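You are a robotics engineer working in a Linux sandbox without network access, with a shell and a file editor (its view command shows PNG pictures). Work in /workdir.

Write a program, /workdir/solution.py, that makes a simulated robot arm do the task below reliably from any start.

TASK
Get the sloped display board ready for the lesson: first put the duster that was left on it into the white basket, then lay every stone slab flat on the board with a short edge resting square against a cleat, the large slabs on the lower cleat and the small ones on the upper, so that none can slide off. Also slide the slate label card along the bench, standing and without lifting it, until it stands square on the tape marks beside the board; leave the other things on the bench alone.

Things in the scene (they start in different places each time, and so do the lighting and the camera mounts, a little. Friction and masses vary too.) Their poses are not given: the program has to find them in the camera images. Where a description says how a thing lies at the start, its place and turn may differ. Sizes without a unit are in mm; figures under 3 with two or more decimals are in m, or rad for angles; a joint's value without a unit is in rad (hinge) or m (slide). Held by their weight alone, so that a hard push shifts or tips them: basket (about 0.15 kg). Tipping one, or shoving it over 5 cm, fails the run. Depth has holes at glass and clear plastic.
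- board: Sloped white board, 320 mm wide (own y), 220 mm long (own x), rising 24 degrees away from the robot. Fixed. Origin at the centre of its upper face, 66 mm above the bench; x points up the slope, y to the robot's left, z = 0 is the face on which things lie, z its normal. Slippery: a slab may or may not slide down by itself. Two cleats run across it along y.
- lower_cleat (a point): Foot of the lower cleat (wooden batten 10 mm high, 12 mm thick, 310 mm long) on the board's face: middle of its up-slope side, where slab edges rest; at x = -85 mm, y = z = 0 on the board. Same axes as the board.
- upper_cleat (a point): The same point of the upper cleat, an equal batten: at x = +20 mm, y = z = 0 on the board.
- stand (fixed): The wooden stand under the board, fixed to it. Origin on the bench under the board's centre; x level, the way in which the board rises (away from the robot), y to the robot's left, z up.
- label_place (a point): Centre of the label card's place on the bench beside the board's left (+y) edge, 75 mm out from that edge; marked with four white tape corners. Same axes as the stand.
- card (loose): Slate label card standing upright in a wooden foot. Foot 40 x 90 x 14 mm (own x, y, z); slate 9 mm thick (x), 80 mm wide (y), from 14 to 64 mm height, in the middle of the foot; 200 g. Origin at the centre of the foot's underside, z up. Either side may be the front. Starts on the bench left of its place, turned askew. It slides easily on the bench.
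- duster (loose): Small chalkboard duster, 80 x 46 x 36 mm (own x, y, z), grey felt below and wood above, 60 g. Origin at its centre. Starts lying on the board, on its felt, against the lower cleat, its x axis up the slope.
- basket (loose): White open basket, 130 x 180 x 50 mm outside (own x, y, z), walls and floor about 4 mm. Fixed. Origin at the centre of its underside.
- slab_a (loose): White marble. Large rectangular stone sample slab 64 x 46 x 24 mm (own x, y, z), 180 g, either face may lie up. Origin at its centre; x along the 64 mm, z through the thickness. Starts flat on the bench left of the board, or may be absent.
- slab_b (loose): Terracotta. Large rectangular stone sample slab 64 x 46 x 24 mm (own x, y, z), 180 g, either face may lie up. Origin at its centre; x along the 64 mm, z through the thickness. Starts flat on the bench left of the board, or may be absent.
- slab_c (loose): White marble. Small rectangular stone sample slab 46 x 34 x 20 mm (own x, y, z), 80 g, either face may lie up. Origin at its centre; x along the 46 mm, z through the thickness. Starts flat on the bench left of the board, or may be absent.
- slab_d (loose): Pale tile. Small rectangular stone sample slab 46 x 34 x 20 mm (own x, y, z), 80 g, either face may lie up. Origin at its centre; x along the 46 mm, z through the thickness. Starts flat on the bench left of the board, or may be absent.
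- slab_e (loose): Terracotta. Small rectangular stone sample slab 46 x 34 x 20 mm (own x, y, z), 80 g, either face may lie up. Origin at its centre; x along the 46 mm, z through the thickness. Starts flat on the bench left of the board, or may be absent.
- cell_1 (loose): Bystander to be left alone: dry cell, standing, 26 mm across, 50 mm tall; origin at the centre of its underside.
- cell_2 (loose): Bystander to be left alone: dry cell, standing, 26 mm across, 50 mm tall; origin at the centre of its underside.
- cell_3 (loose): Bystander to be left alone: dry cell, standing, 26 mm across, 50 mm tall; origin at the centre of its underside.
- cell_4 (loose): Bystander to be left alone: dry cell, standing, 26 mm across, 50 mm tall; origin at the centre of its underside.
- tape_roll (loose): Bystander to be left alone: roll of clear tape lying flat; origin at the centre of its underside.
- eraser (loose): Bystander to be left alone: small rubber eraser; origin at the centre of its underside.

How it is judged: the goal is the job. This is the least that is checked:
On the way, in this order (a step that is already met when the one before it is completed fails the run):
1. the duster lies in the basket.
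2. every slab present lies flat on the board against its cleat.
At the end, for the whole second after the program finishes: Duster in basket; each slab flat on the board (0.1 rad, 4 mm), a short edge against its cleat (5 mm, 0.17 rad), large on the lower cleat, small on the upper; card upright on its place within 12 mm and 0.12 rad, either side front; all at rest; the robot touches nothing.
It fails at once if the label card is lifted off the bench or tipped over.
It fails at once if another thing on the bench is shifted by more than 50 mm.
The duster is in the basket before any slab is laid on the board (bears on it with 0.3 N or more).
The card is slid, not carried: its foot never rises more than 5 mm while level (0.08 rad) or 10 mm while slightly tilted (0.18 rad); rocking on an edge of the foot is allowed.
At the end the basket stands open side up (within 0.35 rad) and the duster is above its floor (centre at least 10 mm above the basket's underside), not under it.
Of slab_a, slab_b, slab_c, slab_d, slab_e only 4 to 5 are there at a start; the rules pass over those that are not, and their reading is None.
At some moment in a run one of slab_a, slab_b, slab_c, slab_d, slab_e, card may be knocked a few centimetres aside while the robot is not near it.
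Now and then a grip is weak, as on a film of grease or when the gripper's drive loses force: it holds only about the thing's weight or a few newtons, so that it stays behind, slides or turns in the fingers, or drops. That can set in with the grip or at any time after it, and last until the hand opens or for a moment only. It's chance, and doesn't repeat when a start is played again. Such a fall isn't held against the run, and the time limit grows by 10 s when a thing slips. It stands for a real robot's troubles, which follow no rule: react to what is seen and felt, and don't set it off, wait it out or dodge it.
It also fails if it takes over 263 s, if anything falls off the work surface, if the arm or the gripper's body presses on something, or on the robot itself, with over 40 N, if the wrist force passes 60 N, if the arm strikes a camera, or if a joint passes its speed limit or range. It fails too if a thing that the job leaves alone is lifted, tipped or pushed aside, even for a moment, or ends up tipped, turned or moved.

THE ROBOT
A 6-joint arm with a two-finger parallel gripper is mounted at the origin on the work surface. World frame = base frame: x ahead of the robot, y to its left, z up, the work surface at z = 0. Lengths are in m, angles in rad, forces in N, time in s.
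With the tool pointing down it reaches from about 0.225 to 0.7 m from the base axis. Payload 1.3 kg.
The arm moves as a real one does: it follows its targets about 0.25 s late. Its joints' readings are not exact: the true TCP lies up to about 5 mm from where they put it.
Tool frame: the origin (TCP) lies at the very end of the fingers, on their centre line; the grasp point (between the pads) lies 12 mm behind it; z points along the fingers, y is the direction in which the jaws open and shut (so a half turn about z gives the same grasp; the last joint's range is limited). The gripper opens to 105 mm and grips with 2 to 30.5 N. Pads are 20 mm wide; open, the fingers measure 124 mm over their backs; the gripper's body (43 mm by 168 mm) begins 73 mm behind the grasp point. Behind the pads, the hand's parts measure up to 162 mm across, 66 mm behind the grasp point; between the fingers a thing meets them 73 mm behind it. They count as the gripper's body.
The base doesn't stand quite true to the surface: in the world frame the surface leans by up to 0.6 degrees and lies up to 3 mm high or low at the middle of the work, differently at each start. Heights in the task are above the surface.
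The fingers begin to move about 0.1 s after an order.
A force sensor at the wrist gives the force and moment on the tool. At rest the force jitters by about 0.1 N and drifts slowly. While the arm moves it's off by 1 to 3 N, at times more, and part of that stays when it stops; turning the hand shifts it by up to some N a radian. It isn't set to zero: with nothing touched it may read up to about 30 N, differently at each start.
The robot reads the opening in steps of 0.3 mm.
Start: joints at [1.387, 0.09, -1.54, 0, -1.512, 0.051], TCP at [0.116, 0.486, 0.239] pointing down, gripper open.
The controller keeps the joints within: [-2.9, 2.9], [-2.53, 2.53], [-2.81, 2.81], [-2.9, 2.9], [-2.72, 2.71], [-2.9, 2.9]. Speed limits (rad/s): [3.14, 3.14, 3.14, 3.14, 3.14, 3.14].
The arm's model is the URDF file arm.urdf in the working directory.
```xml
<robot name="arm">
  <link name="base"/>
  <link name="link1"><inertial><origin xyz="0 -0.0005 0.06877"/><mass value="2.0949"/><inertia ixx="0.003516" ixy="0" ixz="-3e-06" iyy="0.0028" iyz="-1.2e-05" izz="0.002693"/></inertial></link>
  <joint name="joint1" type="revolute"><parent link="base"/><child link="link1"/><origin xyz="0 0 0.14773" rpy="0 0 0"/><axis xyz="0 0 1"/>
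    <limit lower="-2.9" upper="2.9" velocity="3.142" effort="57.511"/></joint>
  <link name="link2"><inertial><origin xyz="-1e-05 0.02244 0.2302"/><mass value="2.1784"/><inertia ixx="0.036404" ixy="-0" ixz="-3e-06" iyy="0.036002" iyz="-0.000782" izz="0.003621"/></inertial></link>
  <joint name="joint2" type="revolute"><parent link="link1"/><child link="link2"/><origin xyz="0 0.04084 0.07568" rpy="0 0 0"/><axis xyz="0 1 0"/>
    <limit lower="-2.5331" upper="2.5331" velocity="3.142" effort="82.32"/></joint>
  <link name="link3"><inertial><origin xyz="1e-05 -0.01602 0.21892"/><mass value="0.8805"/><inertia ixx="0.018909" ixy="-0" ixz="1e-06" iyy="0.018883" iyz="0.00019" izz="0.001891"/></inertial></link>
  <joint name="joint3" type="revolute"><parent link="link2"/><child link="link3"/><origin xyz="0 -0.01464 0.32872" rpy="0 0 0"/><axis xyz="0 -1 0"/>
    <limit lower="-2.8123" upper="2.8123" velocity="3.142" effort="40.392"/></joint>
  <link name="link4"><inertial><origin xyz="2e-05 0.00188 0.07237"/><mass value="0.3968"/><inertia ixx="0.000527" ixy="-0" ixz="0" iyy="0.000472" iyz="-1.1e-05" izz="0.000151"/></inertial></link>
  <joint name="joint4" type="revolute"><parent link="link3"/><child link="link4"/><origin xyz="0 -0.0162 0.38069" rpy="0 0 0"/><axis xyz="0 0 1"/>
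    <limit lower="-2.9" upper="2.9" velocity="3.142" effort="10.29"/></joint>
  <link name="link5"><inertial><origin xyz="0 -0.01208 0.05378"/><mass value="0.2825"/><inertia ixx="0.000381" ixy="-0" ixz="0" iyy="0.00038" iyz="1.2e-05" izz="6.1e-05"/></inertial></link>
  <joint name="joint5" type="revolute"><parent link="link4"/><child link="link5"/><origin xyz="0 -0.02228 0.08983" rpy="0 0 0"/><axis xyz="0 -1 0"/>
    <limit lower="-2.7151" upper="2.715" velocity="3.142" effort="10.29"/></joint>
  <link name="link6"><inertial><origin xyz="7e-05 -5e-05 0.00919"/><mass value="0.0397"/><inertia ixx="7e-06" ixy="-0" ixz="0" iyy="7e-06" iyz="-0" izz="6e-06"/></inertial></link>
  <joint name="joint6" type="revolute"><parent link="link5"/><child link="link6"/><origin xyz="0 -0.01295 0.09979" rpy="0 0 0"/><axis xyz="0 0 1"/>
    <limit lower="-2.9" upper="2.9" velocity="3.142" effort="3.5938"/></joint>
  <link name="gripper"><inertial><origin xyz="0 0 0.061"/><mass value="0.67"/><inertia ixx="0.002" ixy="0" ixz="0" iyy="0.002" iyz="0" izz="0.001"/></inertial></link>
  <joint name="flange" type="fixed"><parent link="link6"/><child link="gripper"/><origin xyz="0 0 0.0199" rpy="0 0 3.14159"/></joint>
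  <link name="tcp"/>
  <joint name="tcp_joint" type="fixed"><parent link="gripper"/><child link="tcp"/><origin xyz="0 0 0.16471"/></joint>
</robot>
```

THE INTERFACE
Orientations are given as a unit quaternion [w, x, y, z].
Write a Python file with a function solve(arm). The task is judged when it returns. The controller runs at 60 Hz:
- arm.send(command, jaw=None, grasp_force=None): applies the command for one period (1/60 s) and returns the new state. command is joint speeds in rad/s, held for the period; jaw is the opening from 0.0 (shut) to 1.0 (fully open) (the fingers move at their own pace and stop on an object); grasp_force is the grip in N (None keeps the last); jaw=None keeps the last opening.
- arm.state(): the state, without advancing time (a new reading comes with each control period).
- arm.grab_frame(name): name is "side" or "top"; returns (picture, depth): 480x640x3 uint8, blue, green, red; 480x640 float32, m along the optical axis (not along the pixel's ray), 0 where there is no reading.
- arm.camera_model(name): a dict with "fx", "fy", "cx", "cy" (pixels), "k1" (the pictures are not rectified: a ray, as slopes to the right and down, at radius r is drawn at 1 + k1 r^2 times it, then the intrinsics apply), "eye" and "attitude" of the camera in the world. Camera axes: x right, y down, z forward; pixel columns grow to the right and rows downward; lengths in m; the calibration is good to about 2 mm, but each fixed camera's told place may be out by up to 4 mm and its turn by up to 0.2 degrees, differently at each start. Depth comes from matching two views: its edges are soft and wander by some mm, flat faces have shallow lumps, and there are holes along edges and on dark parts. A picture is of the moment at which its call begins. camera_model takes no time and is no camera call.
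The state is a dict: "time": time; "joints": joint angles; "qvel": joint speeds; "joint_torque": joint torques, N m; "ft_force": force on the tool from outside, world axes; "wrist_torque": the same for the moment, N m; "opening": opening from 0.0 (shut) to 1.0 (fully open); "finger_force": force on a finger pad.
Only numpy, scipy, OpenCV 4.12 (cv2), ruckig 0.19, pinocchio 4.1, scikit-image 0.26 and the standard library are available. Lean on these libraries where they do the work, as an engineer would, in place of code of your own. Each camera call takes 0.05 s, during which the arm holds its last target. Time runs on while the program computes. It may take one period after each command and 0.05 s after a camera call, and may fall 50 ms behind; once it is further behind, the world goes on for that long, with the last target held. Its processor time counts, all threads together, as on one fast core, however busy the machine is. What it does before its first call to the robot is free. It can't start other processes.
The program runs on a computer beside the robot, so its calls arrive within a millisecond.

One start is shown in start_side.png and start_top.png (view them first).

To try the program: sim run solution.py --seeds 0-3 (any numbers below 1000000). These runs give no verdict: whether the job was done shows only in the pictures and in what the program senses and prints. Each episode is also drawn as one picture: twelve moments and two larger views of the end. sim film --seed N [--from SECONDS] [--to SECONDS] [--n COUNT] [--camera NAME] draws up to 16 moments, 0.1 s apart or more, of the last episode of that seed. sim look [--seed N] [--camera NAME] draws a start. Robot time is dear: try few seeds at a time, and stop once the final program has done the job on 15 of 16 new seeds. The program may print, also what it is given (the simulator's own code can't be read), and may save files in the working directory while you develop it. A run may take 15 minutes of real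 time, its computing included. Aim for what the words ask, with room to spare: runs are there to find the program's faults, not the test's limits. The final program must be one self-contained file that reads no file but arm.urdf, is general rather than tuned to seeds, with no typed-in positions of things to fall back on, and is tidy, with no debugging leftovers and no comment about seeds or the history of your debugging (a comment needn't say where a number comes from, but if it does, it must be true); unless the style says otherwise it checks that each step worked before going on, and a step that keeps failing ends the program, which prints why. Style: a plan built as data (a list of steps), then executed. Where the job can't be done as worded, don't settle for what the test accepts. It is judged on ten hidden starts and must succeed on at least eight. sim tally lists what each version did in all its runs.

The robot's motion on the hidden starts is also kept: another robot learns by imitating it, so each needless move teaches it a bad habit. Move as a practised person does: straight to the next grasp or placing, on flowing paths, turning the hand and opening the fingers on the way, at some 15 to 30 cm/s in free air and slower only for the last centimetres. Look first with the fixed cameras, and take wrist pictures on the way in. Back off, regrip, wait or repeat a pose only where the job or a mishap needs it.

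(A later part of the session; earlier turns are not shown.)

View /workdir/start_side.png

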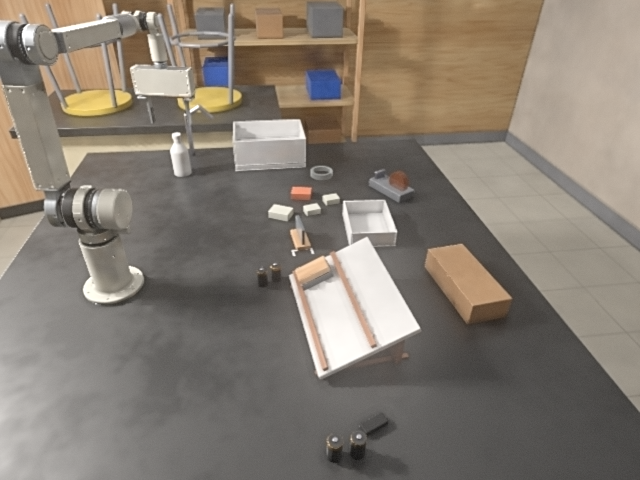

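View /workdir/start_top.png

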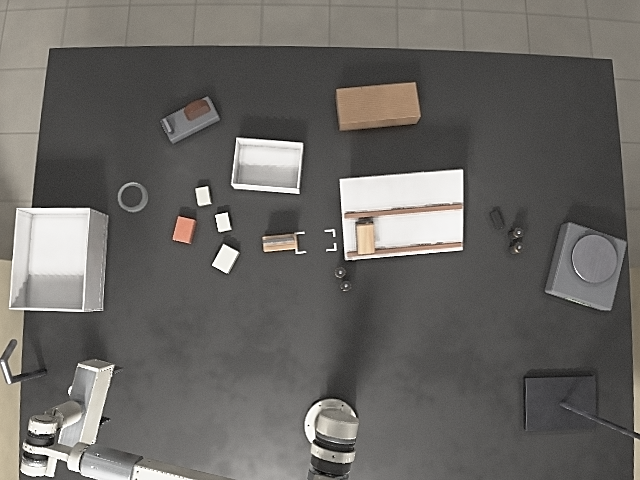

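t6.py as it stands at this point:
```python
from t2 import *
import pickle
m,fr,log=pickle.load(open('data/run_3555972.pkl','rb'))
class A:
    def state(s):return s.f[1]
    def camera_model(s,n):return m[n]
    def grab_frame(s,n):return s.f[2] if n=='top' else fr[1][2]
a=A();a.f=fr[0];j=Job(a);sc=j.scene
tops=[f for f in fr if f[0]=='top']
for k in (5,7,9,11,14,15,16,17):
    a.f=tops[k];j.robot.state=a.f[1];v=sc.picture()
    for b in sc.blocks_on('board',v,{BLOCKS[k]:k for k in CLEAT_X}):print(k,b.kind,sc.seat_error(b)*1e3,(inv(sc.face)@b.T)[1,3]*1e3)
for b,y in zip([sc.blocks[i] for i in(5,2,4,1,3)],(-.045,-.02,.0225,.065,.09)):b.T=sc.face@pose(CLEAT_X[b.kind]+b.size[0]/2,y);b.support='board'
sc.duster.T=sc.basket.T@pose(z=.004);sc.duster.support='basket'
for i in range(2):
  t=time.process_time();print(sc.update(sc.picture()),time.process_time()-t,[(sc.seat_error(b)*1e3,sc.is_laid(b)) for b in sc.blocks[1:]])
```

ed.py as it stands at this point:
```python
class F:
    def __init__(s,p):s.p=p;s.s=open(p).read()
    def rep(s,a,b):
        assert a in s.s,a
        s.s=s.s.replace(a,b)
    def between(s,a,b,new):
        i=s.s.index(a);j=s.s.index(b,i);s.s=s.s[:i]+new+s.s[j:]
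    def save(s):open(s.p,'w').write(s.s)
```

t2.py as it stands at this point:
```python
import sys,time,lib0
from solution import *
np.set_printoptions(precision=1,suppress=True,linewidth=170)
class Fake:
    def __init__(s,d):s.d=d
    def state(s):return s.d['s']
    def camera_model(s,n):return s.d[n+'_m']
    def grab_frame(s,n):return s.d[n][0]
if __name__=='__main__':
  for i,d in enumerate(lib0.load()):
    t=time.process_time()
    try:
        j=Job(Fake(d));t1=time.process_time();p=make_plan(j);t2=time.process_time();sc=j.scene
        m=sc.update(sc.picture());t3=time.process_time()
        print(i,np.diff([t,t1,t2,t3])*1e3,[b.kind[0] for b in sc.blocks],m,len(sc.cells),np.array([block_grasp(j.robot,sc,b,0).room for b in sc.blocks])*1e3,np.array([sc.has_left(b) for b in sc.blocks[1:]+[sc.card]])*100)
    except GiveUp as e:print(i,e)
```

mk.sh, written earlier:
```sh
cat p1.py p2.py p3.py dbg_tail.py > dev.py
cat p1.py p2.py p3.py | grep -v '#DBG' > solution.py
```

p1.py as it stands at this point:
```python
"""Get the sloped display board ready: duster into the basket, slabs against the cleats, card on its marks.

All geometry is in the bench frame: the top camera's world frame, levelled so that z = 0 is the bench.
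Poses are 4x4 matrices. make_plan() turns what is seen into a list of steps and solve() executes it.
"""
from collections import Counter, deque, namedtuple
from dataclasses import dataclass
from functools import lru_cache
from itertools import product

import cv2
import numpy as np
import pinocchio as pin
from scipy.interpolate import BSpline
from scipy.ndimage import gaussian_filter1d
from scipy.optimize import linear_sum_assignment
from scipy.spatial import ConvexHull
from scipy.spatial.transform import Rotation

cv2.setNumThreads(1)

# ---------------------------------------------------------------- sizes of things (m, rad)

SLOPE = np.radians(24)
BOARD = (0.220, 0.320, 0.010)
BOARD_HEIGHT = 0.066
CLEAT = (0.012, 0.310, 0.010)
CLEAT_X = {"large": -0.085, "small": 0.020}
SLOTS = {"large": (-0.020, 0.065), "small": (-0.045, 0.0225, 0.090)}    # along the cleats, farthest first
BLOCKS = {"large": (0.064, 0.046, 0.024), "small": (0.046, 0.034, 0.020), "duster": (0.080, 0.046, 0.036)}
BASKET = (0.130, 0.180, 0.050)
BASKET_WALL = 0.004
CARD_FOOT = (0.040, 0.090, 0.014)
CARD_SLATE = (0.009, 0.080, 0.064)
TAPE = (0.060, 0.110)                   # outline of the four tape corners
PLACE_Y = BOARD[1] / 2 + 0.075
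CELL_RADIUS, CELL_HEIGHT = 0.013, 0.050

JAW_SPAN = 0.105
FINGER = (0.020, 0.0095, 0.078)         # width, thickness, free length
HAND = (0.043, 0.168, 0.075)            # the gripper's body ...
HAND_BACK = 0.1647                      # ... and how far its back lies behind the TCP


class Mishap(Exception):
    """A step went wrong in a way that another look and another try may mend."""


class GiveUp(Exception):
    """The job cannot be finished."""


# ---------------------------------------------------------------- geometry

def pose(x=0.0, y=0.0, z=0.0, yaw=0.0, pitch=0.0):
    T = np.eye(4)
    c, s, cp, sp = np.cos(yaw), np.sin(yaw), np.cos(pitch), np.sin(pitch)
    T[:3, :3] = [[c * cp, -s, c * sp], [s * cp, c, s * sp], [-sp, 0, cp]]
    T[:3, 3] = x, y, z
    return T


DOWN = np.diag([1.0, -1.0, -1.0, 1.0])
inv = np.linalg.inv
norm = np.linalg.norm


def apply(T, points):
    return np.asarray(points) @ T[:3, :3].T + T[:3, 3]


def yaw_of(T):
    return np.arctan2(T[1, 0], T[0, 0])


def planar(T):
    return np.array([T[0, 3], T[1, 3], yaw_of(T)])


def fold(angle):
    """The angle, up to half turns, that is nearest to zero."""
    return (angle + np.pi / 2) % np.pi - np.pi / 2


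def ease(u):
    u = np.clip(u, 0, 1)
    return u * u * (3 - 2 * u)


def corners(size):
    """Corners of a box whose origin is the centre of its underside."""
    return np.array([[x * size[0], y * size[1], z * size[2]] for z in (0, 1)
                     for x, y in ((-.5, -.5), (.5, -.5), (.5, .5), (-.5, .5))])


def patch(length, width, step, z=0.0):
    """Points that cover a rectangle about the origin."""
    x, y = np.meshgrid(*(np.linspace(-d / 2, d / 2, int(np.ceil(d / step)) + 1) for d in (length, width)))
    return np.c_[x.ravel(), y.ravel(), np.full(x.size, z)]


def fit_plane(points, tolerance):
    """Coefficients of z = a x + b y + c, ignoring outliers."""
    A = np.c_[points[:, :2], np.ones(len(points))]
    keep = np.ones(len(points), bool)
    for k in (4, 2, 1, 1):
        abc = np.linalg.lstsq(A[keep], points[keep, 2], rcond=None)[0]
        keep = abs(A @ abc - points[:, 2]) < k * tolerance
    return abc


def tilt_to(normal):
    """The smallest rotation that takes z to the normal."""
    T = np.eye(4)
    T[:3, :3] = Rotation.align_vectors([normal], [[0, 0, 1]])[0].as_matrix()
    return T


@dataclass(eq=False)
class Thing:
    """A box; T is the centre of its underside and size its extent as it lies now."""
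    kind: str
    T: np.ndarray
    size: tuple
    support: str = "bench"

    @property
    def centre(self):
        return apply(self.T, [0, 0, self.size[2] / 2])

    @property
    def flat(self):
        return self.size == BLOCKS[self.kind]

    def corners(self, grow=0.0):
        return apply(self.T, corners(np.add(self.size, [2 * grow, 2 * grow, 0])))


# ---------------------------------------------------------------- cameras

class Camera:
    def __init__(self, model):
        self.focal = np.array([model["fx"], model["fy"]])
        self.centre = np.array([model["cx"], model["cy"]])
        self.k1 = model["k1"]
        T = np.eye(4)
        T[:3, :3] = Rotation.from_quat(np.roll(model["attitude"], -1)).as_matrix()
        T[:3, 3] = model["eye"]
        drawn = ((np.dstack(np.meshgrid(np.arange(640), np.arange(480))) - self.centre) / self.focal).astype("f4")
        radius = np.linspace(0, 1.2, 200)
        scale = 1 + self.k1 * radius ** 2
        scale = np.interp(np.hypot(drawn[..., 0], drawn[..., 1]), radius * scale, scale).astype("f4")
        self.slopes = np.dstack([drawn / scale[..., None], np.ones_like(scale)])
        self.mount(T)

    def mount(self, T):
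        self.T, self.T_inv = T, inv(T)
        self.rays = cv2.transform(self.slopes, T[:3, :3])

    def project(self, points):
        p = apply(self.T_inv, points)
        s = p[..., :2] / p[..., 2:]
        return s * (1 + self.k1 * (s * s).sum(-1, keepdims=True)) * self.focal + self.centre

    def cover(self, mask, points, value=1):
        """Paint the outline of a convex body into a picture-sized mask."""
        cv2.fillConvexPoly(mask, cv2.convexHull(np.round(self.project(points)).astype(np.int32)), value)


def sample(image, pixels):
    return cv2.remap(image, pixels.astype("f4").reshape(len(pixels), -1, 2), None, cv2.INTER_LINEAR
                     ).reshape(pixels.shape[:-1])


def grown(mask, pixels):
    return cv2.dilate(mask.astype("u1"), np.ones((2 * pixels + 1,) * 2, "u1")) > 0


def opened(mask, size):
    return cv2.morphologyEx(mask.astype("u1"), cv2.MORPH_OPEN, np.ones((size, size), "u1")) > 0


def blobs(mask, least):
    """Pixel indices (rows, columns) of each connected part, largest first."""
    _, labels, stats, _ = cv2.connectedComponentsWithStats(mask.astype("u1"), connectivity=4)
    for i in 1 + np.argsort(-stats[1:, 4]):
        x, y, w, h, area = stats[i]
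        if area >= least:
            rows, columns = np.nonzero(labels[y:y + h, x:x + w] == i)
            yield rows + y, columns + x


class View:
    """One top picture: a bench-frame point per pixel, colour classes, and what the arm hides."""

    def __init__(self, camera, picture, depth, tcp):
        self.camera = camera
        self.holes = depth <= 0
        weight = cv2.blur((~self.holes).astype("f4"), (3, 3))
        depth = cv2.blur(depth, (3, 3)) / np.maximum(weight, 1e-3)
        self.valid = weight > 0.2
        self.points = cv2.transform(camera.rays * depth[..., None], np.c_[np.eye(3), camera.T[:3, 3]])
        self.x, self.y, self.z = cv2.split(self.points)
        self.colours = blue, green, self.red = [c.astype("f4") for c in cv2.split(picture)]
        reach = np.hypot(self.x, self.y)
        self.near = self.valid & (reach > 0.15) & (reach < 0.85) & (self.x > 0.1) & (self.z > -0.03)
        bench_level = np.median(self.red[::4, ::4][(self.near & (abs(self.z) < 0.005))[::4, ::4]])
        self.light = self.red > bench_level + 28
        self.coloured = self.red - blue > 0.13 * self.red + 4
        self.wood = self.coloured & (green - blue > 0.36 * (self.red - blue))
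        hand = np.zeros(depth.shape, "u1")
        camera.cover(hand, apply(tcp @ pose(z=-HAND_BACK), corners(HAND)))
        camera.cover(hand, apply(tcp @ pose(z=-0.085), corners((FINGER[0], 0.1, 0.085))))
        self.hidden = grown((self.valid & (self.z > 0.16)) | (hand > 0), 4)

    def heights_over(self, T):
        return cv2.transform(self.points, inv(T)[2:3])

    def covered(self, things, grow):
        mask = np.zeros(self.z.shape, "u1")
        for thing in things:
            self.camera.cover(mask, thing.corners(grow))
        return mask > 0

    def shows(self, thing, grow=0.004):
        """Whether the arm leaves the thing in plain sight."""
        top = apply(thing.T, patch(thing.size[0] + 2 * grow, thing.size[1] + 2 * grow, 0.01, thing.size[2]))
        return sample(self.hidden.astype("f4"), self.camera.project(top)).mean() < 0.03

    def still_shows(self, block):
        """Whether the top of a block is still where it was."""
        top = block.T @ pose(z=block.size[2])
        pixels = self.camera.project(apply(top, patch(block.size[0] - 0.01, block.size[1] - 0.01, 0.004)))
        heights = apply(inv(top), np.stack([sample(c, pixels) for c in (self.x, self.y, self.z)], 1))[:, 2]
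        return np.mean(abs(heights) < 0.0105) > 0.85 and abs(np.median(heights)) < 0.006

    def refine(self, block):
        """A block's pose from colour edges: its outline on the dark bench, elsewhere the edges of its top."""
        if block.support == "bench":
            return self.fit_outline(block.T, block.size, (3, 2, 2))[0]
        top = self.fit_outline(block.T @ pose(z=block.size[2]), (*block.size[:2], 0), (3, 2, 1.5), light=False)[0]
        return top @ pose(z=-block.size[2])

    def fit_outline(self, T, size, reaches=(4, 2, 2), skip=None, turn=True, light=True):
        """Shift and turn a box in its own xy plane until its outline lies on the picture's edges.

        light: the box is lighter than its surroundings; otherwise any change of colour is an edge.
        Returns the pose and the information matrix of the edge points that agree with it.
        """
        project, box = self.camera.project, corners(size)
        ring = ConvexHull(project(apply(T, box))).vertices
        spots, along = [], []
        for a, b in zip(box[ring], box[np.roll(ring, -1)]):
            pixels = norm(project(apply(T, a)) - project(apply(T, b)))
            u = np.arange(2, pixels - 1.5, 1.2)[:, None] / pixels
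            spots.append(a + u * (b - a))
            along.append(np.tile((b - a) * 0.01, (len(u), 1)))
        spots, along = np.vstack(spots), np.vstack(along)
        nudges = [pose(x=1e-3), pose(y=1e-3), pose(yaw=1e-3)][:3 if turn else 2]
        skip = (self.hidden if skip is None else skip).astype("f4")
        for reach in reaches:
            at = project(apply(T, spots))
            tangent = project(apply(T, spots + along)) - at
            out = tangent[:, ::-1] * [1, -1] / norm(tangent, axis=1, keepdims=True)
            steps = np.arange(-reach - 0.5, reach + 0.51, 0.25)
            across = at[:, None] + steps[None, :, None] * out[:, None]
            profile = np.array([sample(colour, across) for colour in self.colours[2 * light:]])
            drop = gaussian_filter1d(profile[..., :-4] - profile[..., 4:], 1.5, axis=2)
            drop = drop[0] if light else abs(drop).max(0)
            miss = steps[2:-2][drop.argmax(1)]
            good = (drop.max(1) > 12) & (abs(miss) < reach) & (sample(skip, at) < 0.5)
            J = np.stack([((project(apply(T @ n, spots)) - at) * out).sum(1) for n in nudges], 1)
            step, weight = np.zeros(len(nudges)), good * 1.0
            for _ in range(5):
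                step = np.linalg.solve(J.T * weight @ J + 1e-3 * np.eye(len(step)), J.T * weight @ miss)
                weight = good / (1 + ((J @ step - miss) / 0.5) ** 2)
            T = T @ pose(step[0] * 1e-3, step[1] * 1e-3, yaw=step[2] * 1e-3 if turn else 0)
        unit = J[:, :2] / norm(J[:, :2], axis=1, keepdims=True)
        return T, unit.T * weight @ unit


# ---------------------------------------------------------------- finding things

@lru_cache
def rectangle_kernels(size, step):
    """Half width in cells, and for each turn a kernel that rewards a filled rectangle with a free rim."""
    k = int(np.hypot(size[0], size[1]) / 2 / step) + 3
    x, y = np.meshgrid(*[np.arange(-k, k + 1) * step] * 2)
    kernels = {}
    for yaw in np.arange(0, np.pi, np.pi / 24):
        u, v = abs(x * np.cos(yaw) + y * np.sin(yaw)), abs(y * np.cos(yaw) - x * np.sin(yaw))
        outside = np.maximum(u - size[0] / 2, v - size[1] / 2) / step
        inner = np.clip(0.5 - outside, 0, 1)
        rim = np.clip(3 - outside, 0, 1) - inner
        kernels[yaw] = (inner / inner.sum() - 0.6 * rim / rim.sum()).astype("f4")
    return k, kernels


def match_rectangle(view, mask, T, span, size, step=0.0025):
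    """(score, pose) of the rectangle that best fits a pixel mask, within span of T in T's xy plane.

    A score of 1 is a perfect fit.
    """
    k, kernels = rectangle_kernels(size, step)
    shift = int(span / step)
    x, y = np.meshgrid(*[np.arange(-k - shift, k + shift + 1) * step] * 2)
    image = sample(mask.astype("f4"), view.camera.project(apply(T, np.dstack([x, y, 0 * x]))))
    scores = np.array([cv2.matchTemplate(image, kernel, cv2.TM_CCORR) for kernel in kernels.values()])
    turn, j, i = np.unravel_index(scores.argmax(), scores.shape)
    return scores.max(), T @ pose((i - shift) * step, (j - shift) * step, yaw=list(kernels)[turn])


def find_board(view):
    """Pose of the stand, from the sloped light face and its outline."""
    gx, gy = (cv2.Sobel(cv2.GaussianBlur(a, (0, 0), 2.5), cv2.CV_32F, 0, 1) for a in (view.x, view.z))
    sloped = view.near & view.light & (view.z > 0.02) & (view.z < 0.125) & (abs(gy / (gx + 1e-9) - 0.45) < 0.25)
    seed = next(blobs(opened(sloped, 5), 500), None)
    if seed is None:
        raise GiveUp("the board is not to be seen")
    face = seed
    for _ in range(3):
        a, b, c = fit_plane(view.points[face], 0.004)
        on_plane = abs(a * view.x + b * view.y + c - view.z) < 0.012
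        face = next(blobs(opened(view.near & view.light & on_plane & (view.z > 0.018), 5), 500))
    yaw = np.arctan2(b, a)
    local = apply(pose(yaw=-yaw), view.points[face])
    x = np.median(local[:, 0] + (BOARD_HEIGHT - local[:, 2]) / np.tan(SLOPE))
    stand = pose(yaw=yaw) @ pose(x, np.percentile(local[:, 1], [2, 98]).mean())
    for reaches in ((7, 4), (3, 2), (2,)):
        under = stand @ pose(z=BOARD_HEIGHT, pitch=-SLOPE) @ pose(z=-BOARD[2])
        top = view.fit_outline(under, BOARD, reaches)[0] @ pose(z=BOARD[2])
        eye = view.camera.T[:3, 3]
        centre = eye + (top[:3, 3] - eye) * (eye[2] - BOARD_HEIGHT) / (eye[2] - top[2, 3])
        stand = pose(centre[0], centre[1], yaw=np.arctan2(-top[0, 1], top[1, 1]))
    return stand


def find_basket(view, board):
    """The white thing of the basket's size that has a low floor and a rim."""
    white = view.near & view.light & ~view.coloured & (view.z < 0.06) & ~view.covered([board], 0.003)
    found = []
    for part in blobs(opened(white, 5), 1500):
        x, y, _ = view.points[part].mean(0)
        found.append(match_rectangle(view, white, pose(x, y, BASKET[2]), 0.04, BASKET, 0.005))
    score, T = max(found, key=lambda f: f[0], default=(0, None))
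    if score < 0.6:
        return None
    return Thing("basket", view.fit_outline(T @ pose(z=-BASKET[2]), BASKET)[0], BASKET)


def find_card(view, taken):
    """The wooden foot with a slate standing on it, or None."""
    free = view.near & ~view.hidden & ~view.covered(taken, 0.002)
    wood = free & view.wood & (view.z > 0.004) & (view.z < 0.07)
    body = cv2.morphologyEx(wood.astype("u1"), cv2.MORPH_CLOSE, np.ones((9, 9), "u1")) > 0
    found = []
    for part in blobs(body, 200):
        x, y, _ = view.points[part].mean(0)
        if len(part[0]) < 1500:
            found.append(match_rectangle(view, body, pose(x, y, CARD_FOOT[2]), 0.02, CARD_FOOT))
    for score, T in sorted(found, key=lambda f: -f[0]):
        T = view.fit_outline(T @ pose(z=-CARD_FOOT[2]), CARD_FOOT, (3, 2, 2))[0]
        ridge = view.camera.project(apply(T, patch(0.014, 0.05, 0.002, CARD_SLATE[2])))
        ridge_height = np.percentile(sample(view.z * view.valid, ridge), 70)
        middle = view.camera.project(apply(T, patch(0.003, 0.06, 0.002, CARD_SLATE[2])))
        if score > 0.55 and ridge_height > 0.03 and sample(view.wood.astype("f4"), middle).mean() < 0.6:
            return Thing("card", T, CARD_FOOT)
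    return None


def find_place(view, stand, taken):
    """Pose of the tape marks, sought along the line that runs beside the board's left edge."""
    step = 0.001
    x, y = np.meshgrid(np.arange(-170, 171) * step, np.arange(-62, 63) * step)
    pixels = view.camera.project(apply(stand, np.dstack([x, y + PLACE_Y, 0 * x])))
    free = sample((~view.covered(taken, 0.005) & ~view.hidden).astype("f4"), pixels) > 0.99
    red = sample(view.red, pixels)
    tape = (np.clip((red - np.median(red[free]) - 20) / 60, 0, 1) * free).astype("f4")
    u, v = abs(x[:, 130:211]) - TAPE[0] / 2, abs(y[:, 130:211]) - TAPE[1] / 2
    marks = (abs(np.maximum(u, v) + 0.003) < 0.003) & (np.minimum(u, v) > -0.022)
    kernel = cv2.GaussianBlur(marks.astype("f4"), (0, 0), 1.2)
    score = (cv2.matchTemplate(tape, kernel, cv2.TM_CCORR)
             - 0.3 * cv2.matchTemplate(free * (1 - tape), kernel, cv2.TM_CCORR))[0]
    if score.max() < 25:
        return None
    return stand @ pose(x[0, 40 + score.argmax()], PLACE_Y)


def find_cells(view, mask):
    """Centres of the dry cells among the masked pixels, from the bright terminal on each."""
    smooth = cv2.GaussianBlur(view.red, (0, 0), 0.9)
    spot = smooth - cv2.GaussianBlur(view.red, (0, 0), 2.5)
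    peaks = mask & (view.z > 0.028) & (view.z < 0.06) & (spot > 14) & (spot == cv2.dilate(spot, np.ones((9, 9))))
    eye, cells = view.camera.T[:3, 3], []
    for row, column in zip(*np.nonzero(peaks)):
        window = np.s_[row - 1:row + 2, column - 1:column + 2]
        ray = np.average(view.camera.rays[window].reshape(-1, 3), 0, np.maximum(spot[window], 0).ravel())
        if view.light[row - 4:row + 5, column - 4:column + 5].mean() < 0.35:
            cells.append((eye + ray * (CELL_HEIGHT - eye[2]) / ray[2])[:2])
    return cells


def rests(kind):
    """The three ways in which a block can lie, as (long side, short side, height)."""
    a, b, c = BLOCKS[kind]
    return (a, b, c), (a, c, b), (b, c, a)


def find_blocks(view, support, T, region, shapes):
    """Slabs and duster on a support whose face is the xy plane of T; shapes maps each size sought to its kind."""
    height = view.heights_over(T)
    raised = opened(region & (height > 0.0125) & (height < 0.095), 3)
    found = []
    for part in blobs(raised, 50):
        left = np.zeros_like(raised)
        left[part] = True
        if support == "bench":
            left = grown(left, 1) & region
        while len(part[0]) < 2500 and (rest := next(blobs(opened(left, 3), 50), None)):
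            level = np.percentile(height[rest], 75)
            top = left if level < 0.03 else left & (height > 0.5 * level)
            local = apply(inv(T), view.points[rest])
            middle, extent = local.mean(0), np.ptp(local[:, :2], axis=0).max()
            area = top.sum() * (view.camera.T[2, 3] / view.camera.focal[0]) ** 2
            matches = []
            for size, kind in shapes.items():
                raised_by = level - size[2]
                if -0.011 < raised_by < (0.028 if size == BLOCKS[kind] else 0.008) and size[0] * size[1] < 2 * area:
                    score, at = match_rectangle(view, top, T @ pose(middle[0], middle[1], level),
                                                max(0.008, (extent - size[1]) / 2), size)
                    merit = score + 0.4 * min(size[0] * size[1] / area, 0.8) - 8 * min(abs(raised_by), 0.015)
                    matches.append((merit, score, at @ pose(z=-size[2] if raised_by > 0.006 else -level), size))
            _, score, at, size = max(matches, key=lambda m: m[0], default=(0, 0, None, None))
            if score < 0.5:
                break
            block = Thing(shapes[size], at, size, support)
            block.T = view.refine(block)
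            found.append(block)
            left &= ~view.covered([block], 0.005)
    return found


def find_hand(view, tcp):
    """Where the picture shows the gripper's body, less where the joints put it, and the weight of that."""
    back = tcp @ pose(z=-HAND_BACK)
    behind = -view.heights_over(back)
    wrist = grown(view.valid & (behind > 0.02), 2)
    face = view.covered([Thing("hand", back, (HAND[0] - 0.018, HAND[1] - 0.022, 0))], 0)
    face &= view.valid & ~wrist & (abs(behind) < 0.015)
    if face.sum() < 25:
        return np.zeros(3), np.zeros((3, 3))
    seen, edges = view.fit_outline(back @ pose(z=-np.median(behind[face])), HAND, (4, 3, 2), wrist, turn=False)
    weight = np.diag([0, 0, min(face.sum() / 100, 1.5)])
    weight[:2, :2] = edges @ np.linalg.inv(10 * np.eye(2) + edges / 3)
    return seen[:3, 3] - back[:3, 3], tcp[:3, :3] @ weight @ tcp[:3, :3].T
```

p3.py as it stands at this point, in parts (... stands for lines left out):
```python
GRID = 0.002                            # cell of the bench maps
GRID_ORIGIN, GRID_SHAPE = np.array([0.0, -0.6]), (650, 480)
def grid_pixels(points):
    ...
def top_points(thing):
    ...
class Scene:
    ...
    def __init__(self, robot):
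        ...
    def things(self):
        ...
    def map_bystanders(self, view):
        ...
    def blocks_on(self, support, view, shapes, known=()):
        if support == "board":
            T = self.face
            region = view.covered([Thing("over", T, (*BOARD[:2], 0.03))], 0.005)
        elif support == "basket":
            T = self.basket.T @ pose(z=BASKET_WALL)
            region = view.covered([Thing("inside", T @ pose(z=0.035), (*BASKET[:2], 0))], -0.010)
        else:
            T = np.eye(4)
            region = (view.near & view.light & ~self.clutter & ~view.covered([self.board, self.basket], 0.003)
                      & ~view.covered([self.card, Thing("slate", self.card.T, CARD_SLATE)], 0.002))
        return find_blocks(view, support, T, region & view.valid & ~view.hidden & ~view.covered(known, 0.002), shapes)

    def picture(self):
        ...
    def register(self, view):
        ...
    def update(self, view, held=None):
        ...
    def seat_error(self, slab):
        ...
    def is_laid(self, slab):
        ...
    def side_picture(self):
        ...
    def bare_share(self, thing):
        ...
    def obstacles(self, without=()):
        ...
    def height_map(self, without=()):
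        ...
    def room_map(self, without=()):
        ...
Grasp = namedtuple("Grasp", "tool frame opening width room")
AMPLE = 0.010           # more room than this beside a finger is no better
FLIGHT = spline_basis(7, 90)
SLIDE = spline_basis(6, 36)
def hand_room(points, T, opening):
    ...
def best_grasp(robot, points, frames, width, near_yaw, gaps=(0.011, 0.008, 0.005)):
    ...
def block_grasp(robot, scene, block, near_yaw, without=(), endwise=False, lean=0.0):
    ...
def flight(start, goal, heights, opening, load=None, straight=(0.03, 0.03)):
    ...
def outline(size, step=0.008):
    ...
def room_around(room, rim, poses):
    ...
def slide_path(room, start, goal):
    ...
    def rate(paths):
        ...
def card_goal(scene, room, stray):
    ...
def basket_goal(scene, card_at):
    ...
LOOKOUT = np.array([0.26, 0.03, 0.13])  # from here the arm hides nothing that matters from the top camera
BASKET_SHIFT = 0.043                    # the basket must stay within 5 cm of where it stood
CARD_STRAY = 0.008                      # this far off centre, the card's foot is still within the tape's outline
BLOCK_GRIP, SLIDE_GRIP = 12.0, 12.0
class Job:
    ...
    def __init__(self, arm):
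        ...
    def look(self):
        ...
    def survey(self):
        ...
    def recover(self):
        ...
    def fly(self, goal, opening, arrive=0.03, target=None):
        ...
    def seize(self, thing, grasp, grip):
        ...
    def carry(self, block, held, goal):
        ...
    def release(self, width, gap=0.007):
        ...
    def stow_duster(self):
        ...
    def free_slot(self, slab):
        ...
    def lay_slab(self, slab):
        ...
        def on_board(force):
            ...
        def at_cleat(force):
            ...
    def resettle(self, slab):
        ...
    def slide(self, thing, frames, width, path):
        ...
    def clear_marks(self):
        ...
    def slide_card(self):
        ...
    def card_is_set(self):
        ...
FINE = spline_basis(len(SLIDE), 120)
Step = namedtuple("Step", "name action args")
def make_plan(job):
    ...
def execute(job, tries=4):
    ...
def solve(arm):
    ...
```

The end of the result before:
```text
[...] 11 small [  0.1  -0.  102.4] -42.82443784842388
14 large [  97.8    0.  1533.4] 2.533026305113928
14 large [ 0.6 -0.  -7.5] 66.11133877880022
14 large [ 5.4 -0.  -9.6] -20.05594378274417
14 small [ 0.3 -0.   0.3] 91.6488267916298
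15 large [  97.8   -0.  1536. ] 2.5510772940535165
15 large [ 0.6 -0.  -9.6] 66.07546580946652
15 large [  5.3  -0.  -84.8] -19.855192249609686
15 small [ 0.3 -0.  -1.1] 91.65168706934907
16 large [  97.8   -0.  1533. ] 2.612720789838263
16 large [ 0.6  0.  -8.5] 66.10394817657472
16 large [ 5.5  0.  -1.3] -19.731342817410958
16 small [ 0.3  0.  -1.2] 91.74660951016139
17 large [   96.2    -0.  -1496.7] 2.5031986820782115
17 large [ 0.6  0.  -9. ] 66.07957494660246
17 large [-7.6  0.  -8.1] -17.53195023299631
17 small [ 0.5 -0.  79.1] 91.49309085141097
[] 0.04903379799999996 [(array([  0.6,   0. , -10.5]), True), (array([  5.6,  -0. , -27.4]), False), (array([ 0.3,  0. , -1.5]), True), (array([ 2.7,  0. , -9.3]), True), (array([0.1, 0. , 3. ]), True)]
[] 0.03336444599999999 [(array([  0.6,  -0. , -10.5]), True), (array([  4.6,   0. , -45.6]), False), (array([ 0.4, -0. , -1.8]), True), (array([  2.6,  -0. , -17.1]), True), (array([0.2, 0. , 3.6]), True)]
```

```bash
cd /workdir; cat >> t6.py <<'E'
x,y=np.meshgrid(np.arange(-100,90)[::-1]*.001,np.arange(-80,130)[::-1]*.001,indexing='ij')
o=[]
for k in (11,17):
  a.f=tops[k];v=sc.picture()
  im=np.dstack([sample(c,sc.top.project(apply(sc.face,np.dstack([x,y,np.where(x<0,.024,.02)])))) for c in v.colours]).astype('u1')
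  im=cv2.resize(im,None,fx=4,fy=4)
  for xx in(-85,-21,20,66):im[(89-xx)*4+2,::6]=(0,255,0)
  o.append(im)
cv2.imwrite('pics/a.png',np.hstack(o))
E
python3 t6.py >/dev/null
```

View /workdir/pics/a.png

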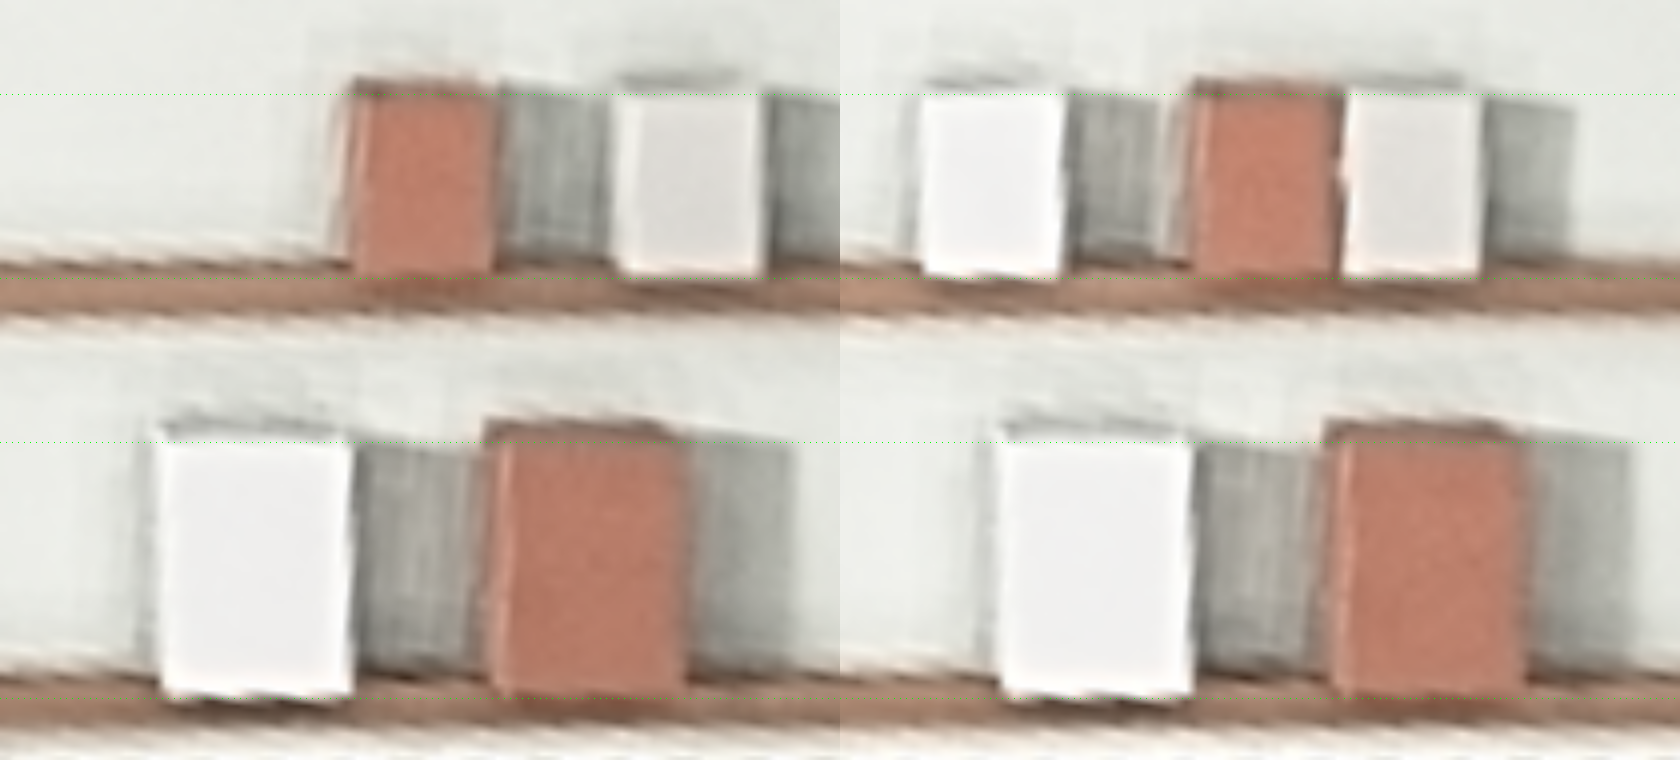

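```bash
cd /workdir; python3 - <<'E'
from ed import F
f=F('p1.py')
f.rep("        self.colours = blue, green, self.red = [c.astype(\"f4\") for c in cv2.split(picture)]\n","        self.blue, green, self.red = (c.astype(\"f4\") for c in cv2.split(picture))\n")
f.rep("self.red - blue","self.red - self.blue");f.rep("green - blue","green - self.blue")
f.between("    def refine(","    def fit_outline","")
f.rep("turn=True, light=True):","turn=True, image=None):")
f.rep("light: the box is lighter than its surroundings; otherwise any change of colour is an edge.","The box must be lighter than its surroundings in the image, which by default is the red channel.")
f.between("            across = at","            miss =",'''            profile = sample(image, at[:, None] + steps[None, :, None] * out[:, None])
            drop = gaussian_filter1d(profile[:, :-4] - profile[:, 4:], 1.5, axis=1)
''')
f.rep("        for reach in reaches:\n","        image = self.red if image is None else image\n        for reach in reaches:\n")
f.rep('''            block = Thing(shapes[size], at, size, support)
            block.T = view.refine(block)
            found.append(block)
            left &= ~view.covered([block], 0.005)''','''            found.append(Thing(shapes[size], at, size, support))
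            left &= ~view.covered(found[-1:], 0.004)''')
f.save()
f=F('p3.py')
f.rep('''        return find_blocks(view, support, T, region & view.valid & ~view.hidden & ~view.covered(known, 0.002), shapes)
''','''        blocks = find_blocks(view, support, T, region & view.valid & ~view.hidden & ~view.covered(known, 0.002), shapes)
        for block in blocks:
            self.refine(view, block)
        return blocks

    def refine(self, view, block):
        """Depth places a block to some mm; its edges in the colour picture do better."""
        top = block.T @ pose(z=block.size[2])
        if block.support == "bench":
            block.T = view.fit_outline(block.T, block.size, (3, 2, 2))[0]
        elif view.coloured[tuple(np.round(self.top.project(top[:3, 3])).astype(int)[::-1])]:
            skip = view.hidden | view.covered(self.cleats, 0.004)
            block.T = view.fit_outline(block.T, block.size, (3, 3, 2), skip, image=-view.blue)[0]
        else:
            block.T = view.fit_outline(top, (*block.size[:2], 0), (3, 3, 2))[0] @ pose(z=-block.size[2])
''')
f.rep("block.T = view.refine(block)","self.refine(view, block)")
f.save()
E
sh mk.sh; sed -i '/^x,y=np.mesh/,$d' t6.py;export OMP_NUM_THREADS=1 OPENBLAS_NUM_THREADS=1;  python3 t6.py
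cat > t7.py <<'E'
from t2 import *
mx=[];pos=[];du=[]
for d in lib0.load():
    j=Job(Fake(d));sc=j.scene;d['side']=d['side'][1:]
    du.append(planar(inv(sc.face)@sc.duster.T)*1e3)
    mx+=[sc.bare_share(b) for b in sc.blocks[1:]+[sc.card]]
    im,dp=d['side'][0]
    for b in sc.blocks[1:]:   # shift the picture by about 3 cm
        for sh in((0,9),(4,0),(-4,0)):
            d['side']=[(np.roll(im,sh,(0,1)),np.roll(dp,sh,(0,1))-sh[0]*.007)];pos.append(sc.bare_share(b))
print(np.sort(mx)[-8:]*100,np.percentile(pos,[2,5,10,25,50])*100);print(np.array(du)[:,[0,2]].T)
E
python3 t7.py
```

```text
5 small [ 0.2 -0.  92.2] -42.87757632897776
7 large [-0.  -0.   4.6] -20.226529879491583
7 small [ 0.1  0.  96.4] -42.78779386717102
9 large [-0.   0.  -0.8] -20.13879406388647
9 small [ 0.3 -0.  -8.3] 21.16988776200196
9 small [ 0.1 -0.  -3.7] -42.31082699650768
11 large [ 0.5  0.  -5.4] 66.09037608497643
11 large [ 0.   0.  13.5] -20.701922282890195
11 small [ 0.4 -0.  -9.7] 21.606774431212173
11 small [ 0.1 -0.  98.9] -42.67672046590909
14 large [   96.8    -0.  -1552. ] 8.646195354049645
14 large [ 0.5  0.  -8.6] 66.10264364271414
14 large [ 0.  -0.   3.9] -20.258735568976228
14 small [ 0.3  0.  -1. ] 91.69502784672035
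15 large [   96.9     0.  -1550.2] 9.178583537635731
15 large [ 0.6 -0.  -8.9] 66.07550736953732
15 large [   0.5   -0.  -110.7] -18.053399090055823
15 small [ 0.4  0.  -2.1] 91.6896029831429
16 large [   96.9     0.  -1550.7] 8.72566304446698
16 large [ 0.6 -0.  -7.5] 66.09695800238305
16 large [-0.  -0.   8.9] -20.436437549339548
16 small [ 0.3  0.  -1.4] 91.60549811073548
17 large [   97.     -0.  -1494.3] 9.476186478854343
17 large [ 0.6 -0.  -9.6] 66.10253399602198
17 large [-0.   0.   8.3] -20.676924088125826
17 small [ 0.5 -0.  77.9] 91.48236661583947
[] 0.049198668000000056 [(array([  0.5,   0. , -12.1]), True), (array([-0.1,  0. ,  2.7]), True), (array([ 0.3, -0. , -1.8]), True), (array([ 0.5,  0. , -0.8]), True), (array([ 0.2, -0. , 60.7]), True)]
[] 0.03407501699999993 [(array([  0.6,   0. , -12.4]), True), (array([-0.1,  0. ,  7.6]), True), (array([ 0.4, -0. , -3.7]), True), (array([ 0.4,  0. , -3.1]), True), (array([ 0.2, -0. , 25.8]), True)]
[0. 0. 0. 0. 0. 0. 0. 0.] [ 0.   3.4 13.1 28.4 42.4]
[[ -47.2  -45.4  -35.2  -44.9  -45.5  -43.4  -34.5  -45.4  -48.5  -45.2  -44.6  -41.7  -44.6  -45.1  -44.4  -43.8  -47.8  -44.9  -45.2  -41.6  -39.   -43.7  -40.5
   -45.9  -42.6  -44.8  -41.3  -44.7  -42.3  -44.3  -44.4  -43.1  -44.7  -45.   -41.9  -41.6  -48.3  -41.8  -44.9  -46.2  -45.4  -45.   -44.2  -46.1  -45.1  -42.9
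   -46.7  -44.2]
 [  -1.8    6.7    7.7   -5.1    1.1   -5.4   -5.9   -0.5  -32.7   -1.7    3.9   37.9   -1.6   -1.9   -7.5   -5.6    1.2 3096.4   -6.7  -10.    16.5   -6.8   -2.5
     0.3   36.2   13.2    6.4    9.    -5.     9.6  -42.    14.1   -6.2 3061.1   -4.1    1.8    3.7   -8.5   -5.  3095.2   25.2  -12.9   -3.4  -34.2  -23.4   -7.7
     2.4   15. ]]
```

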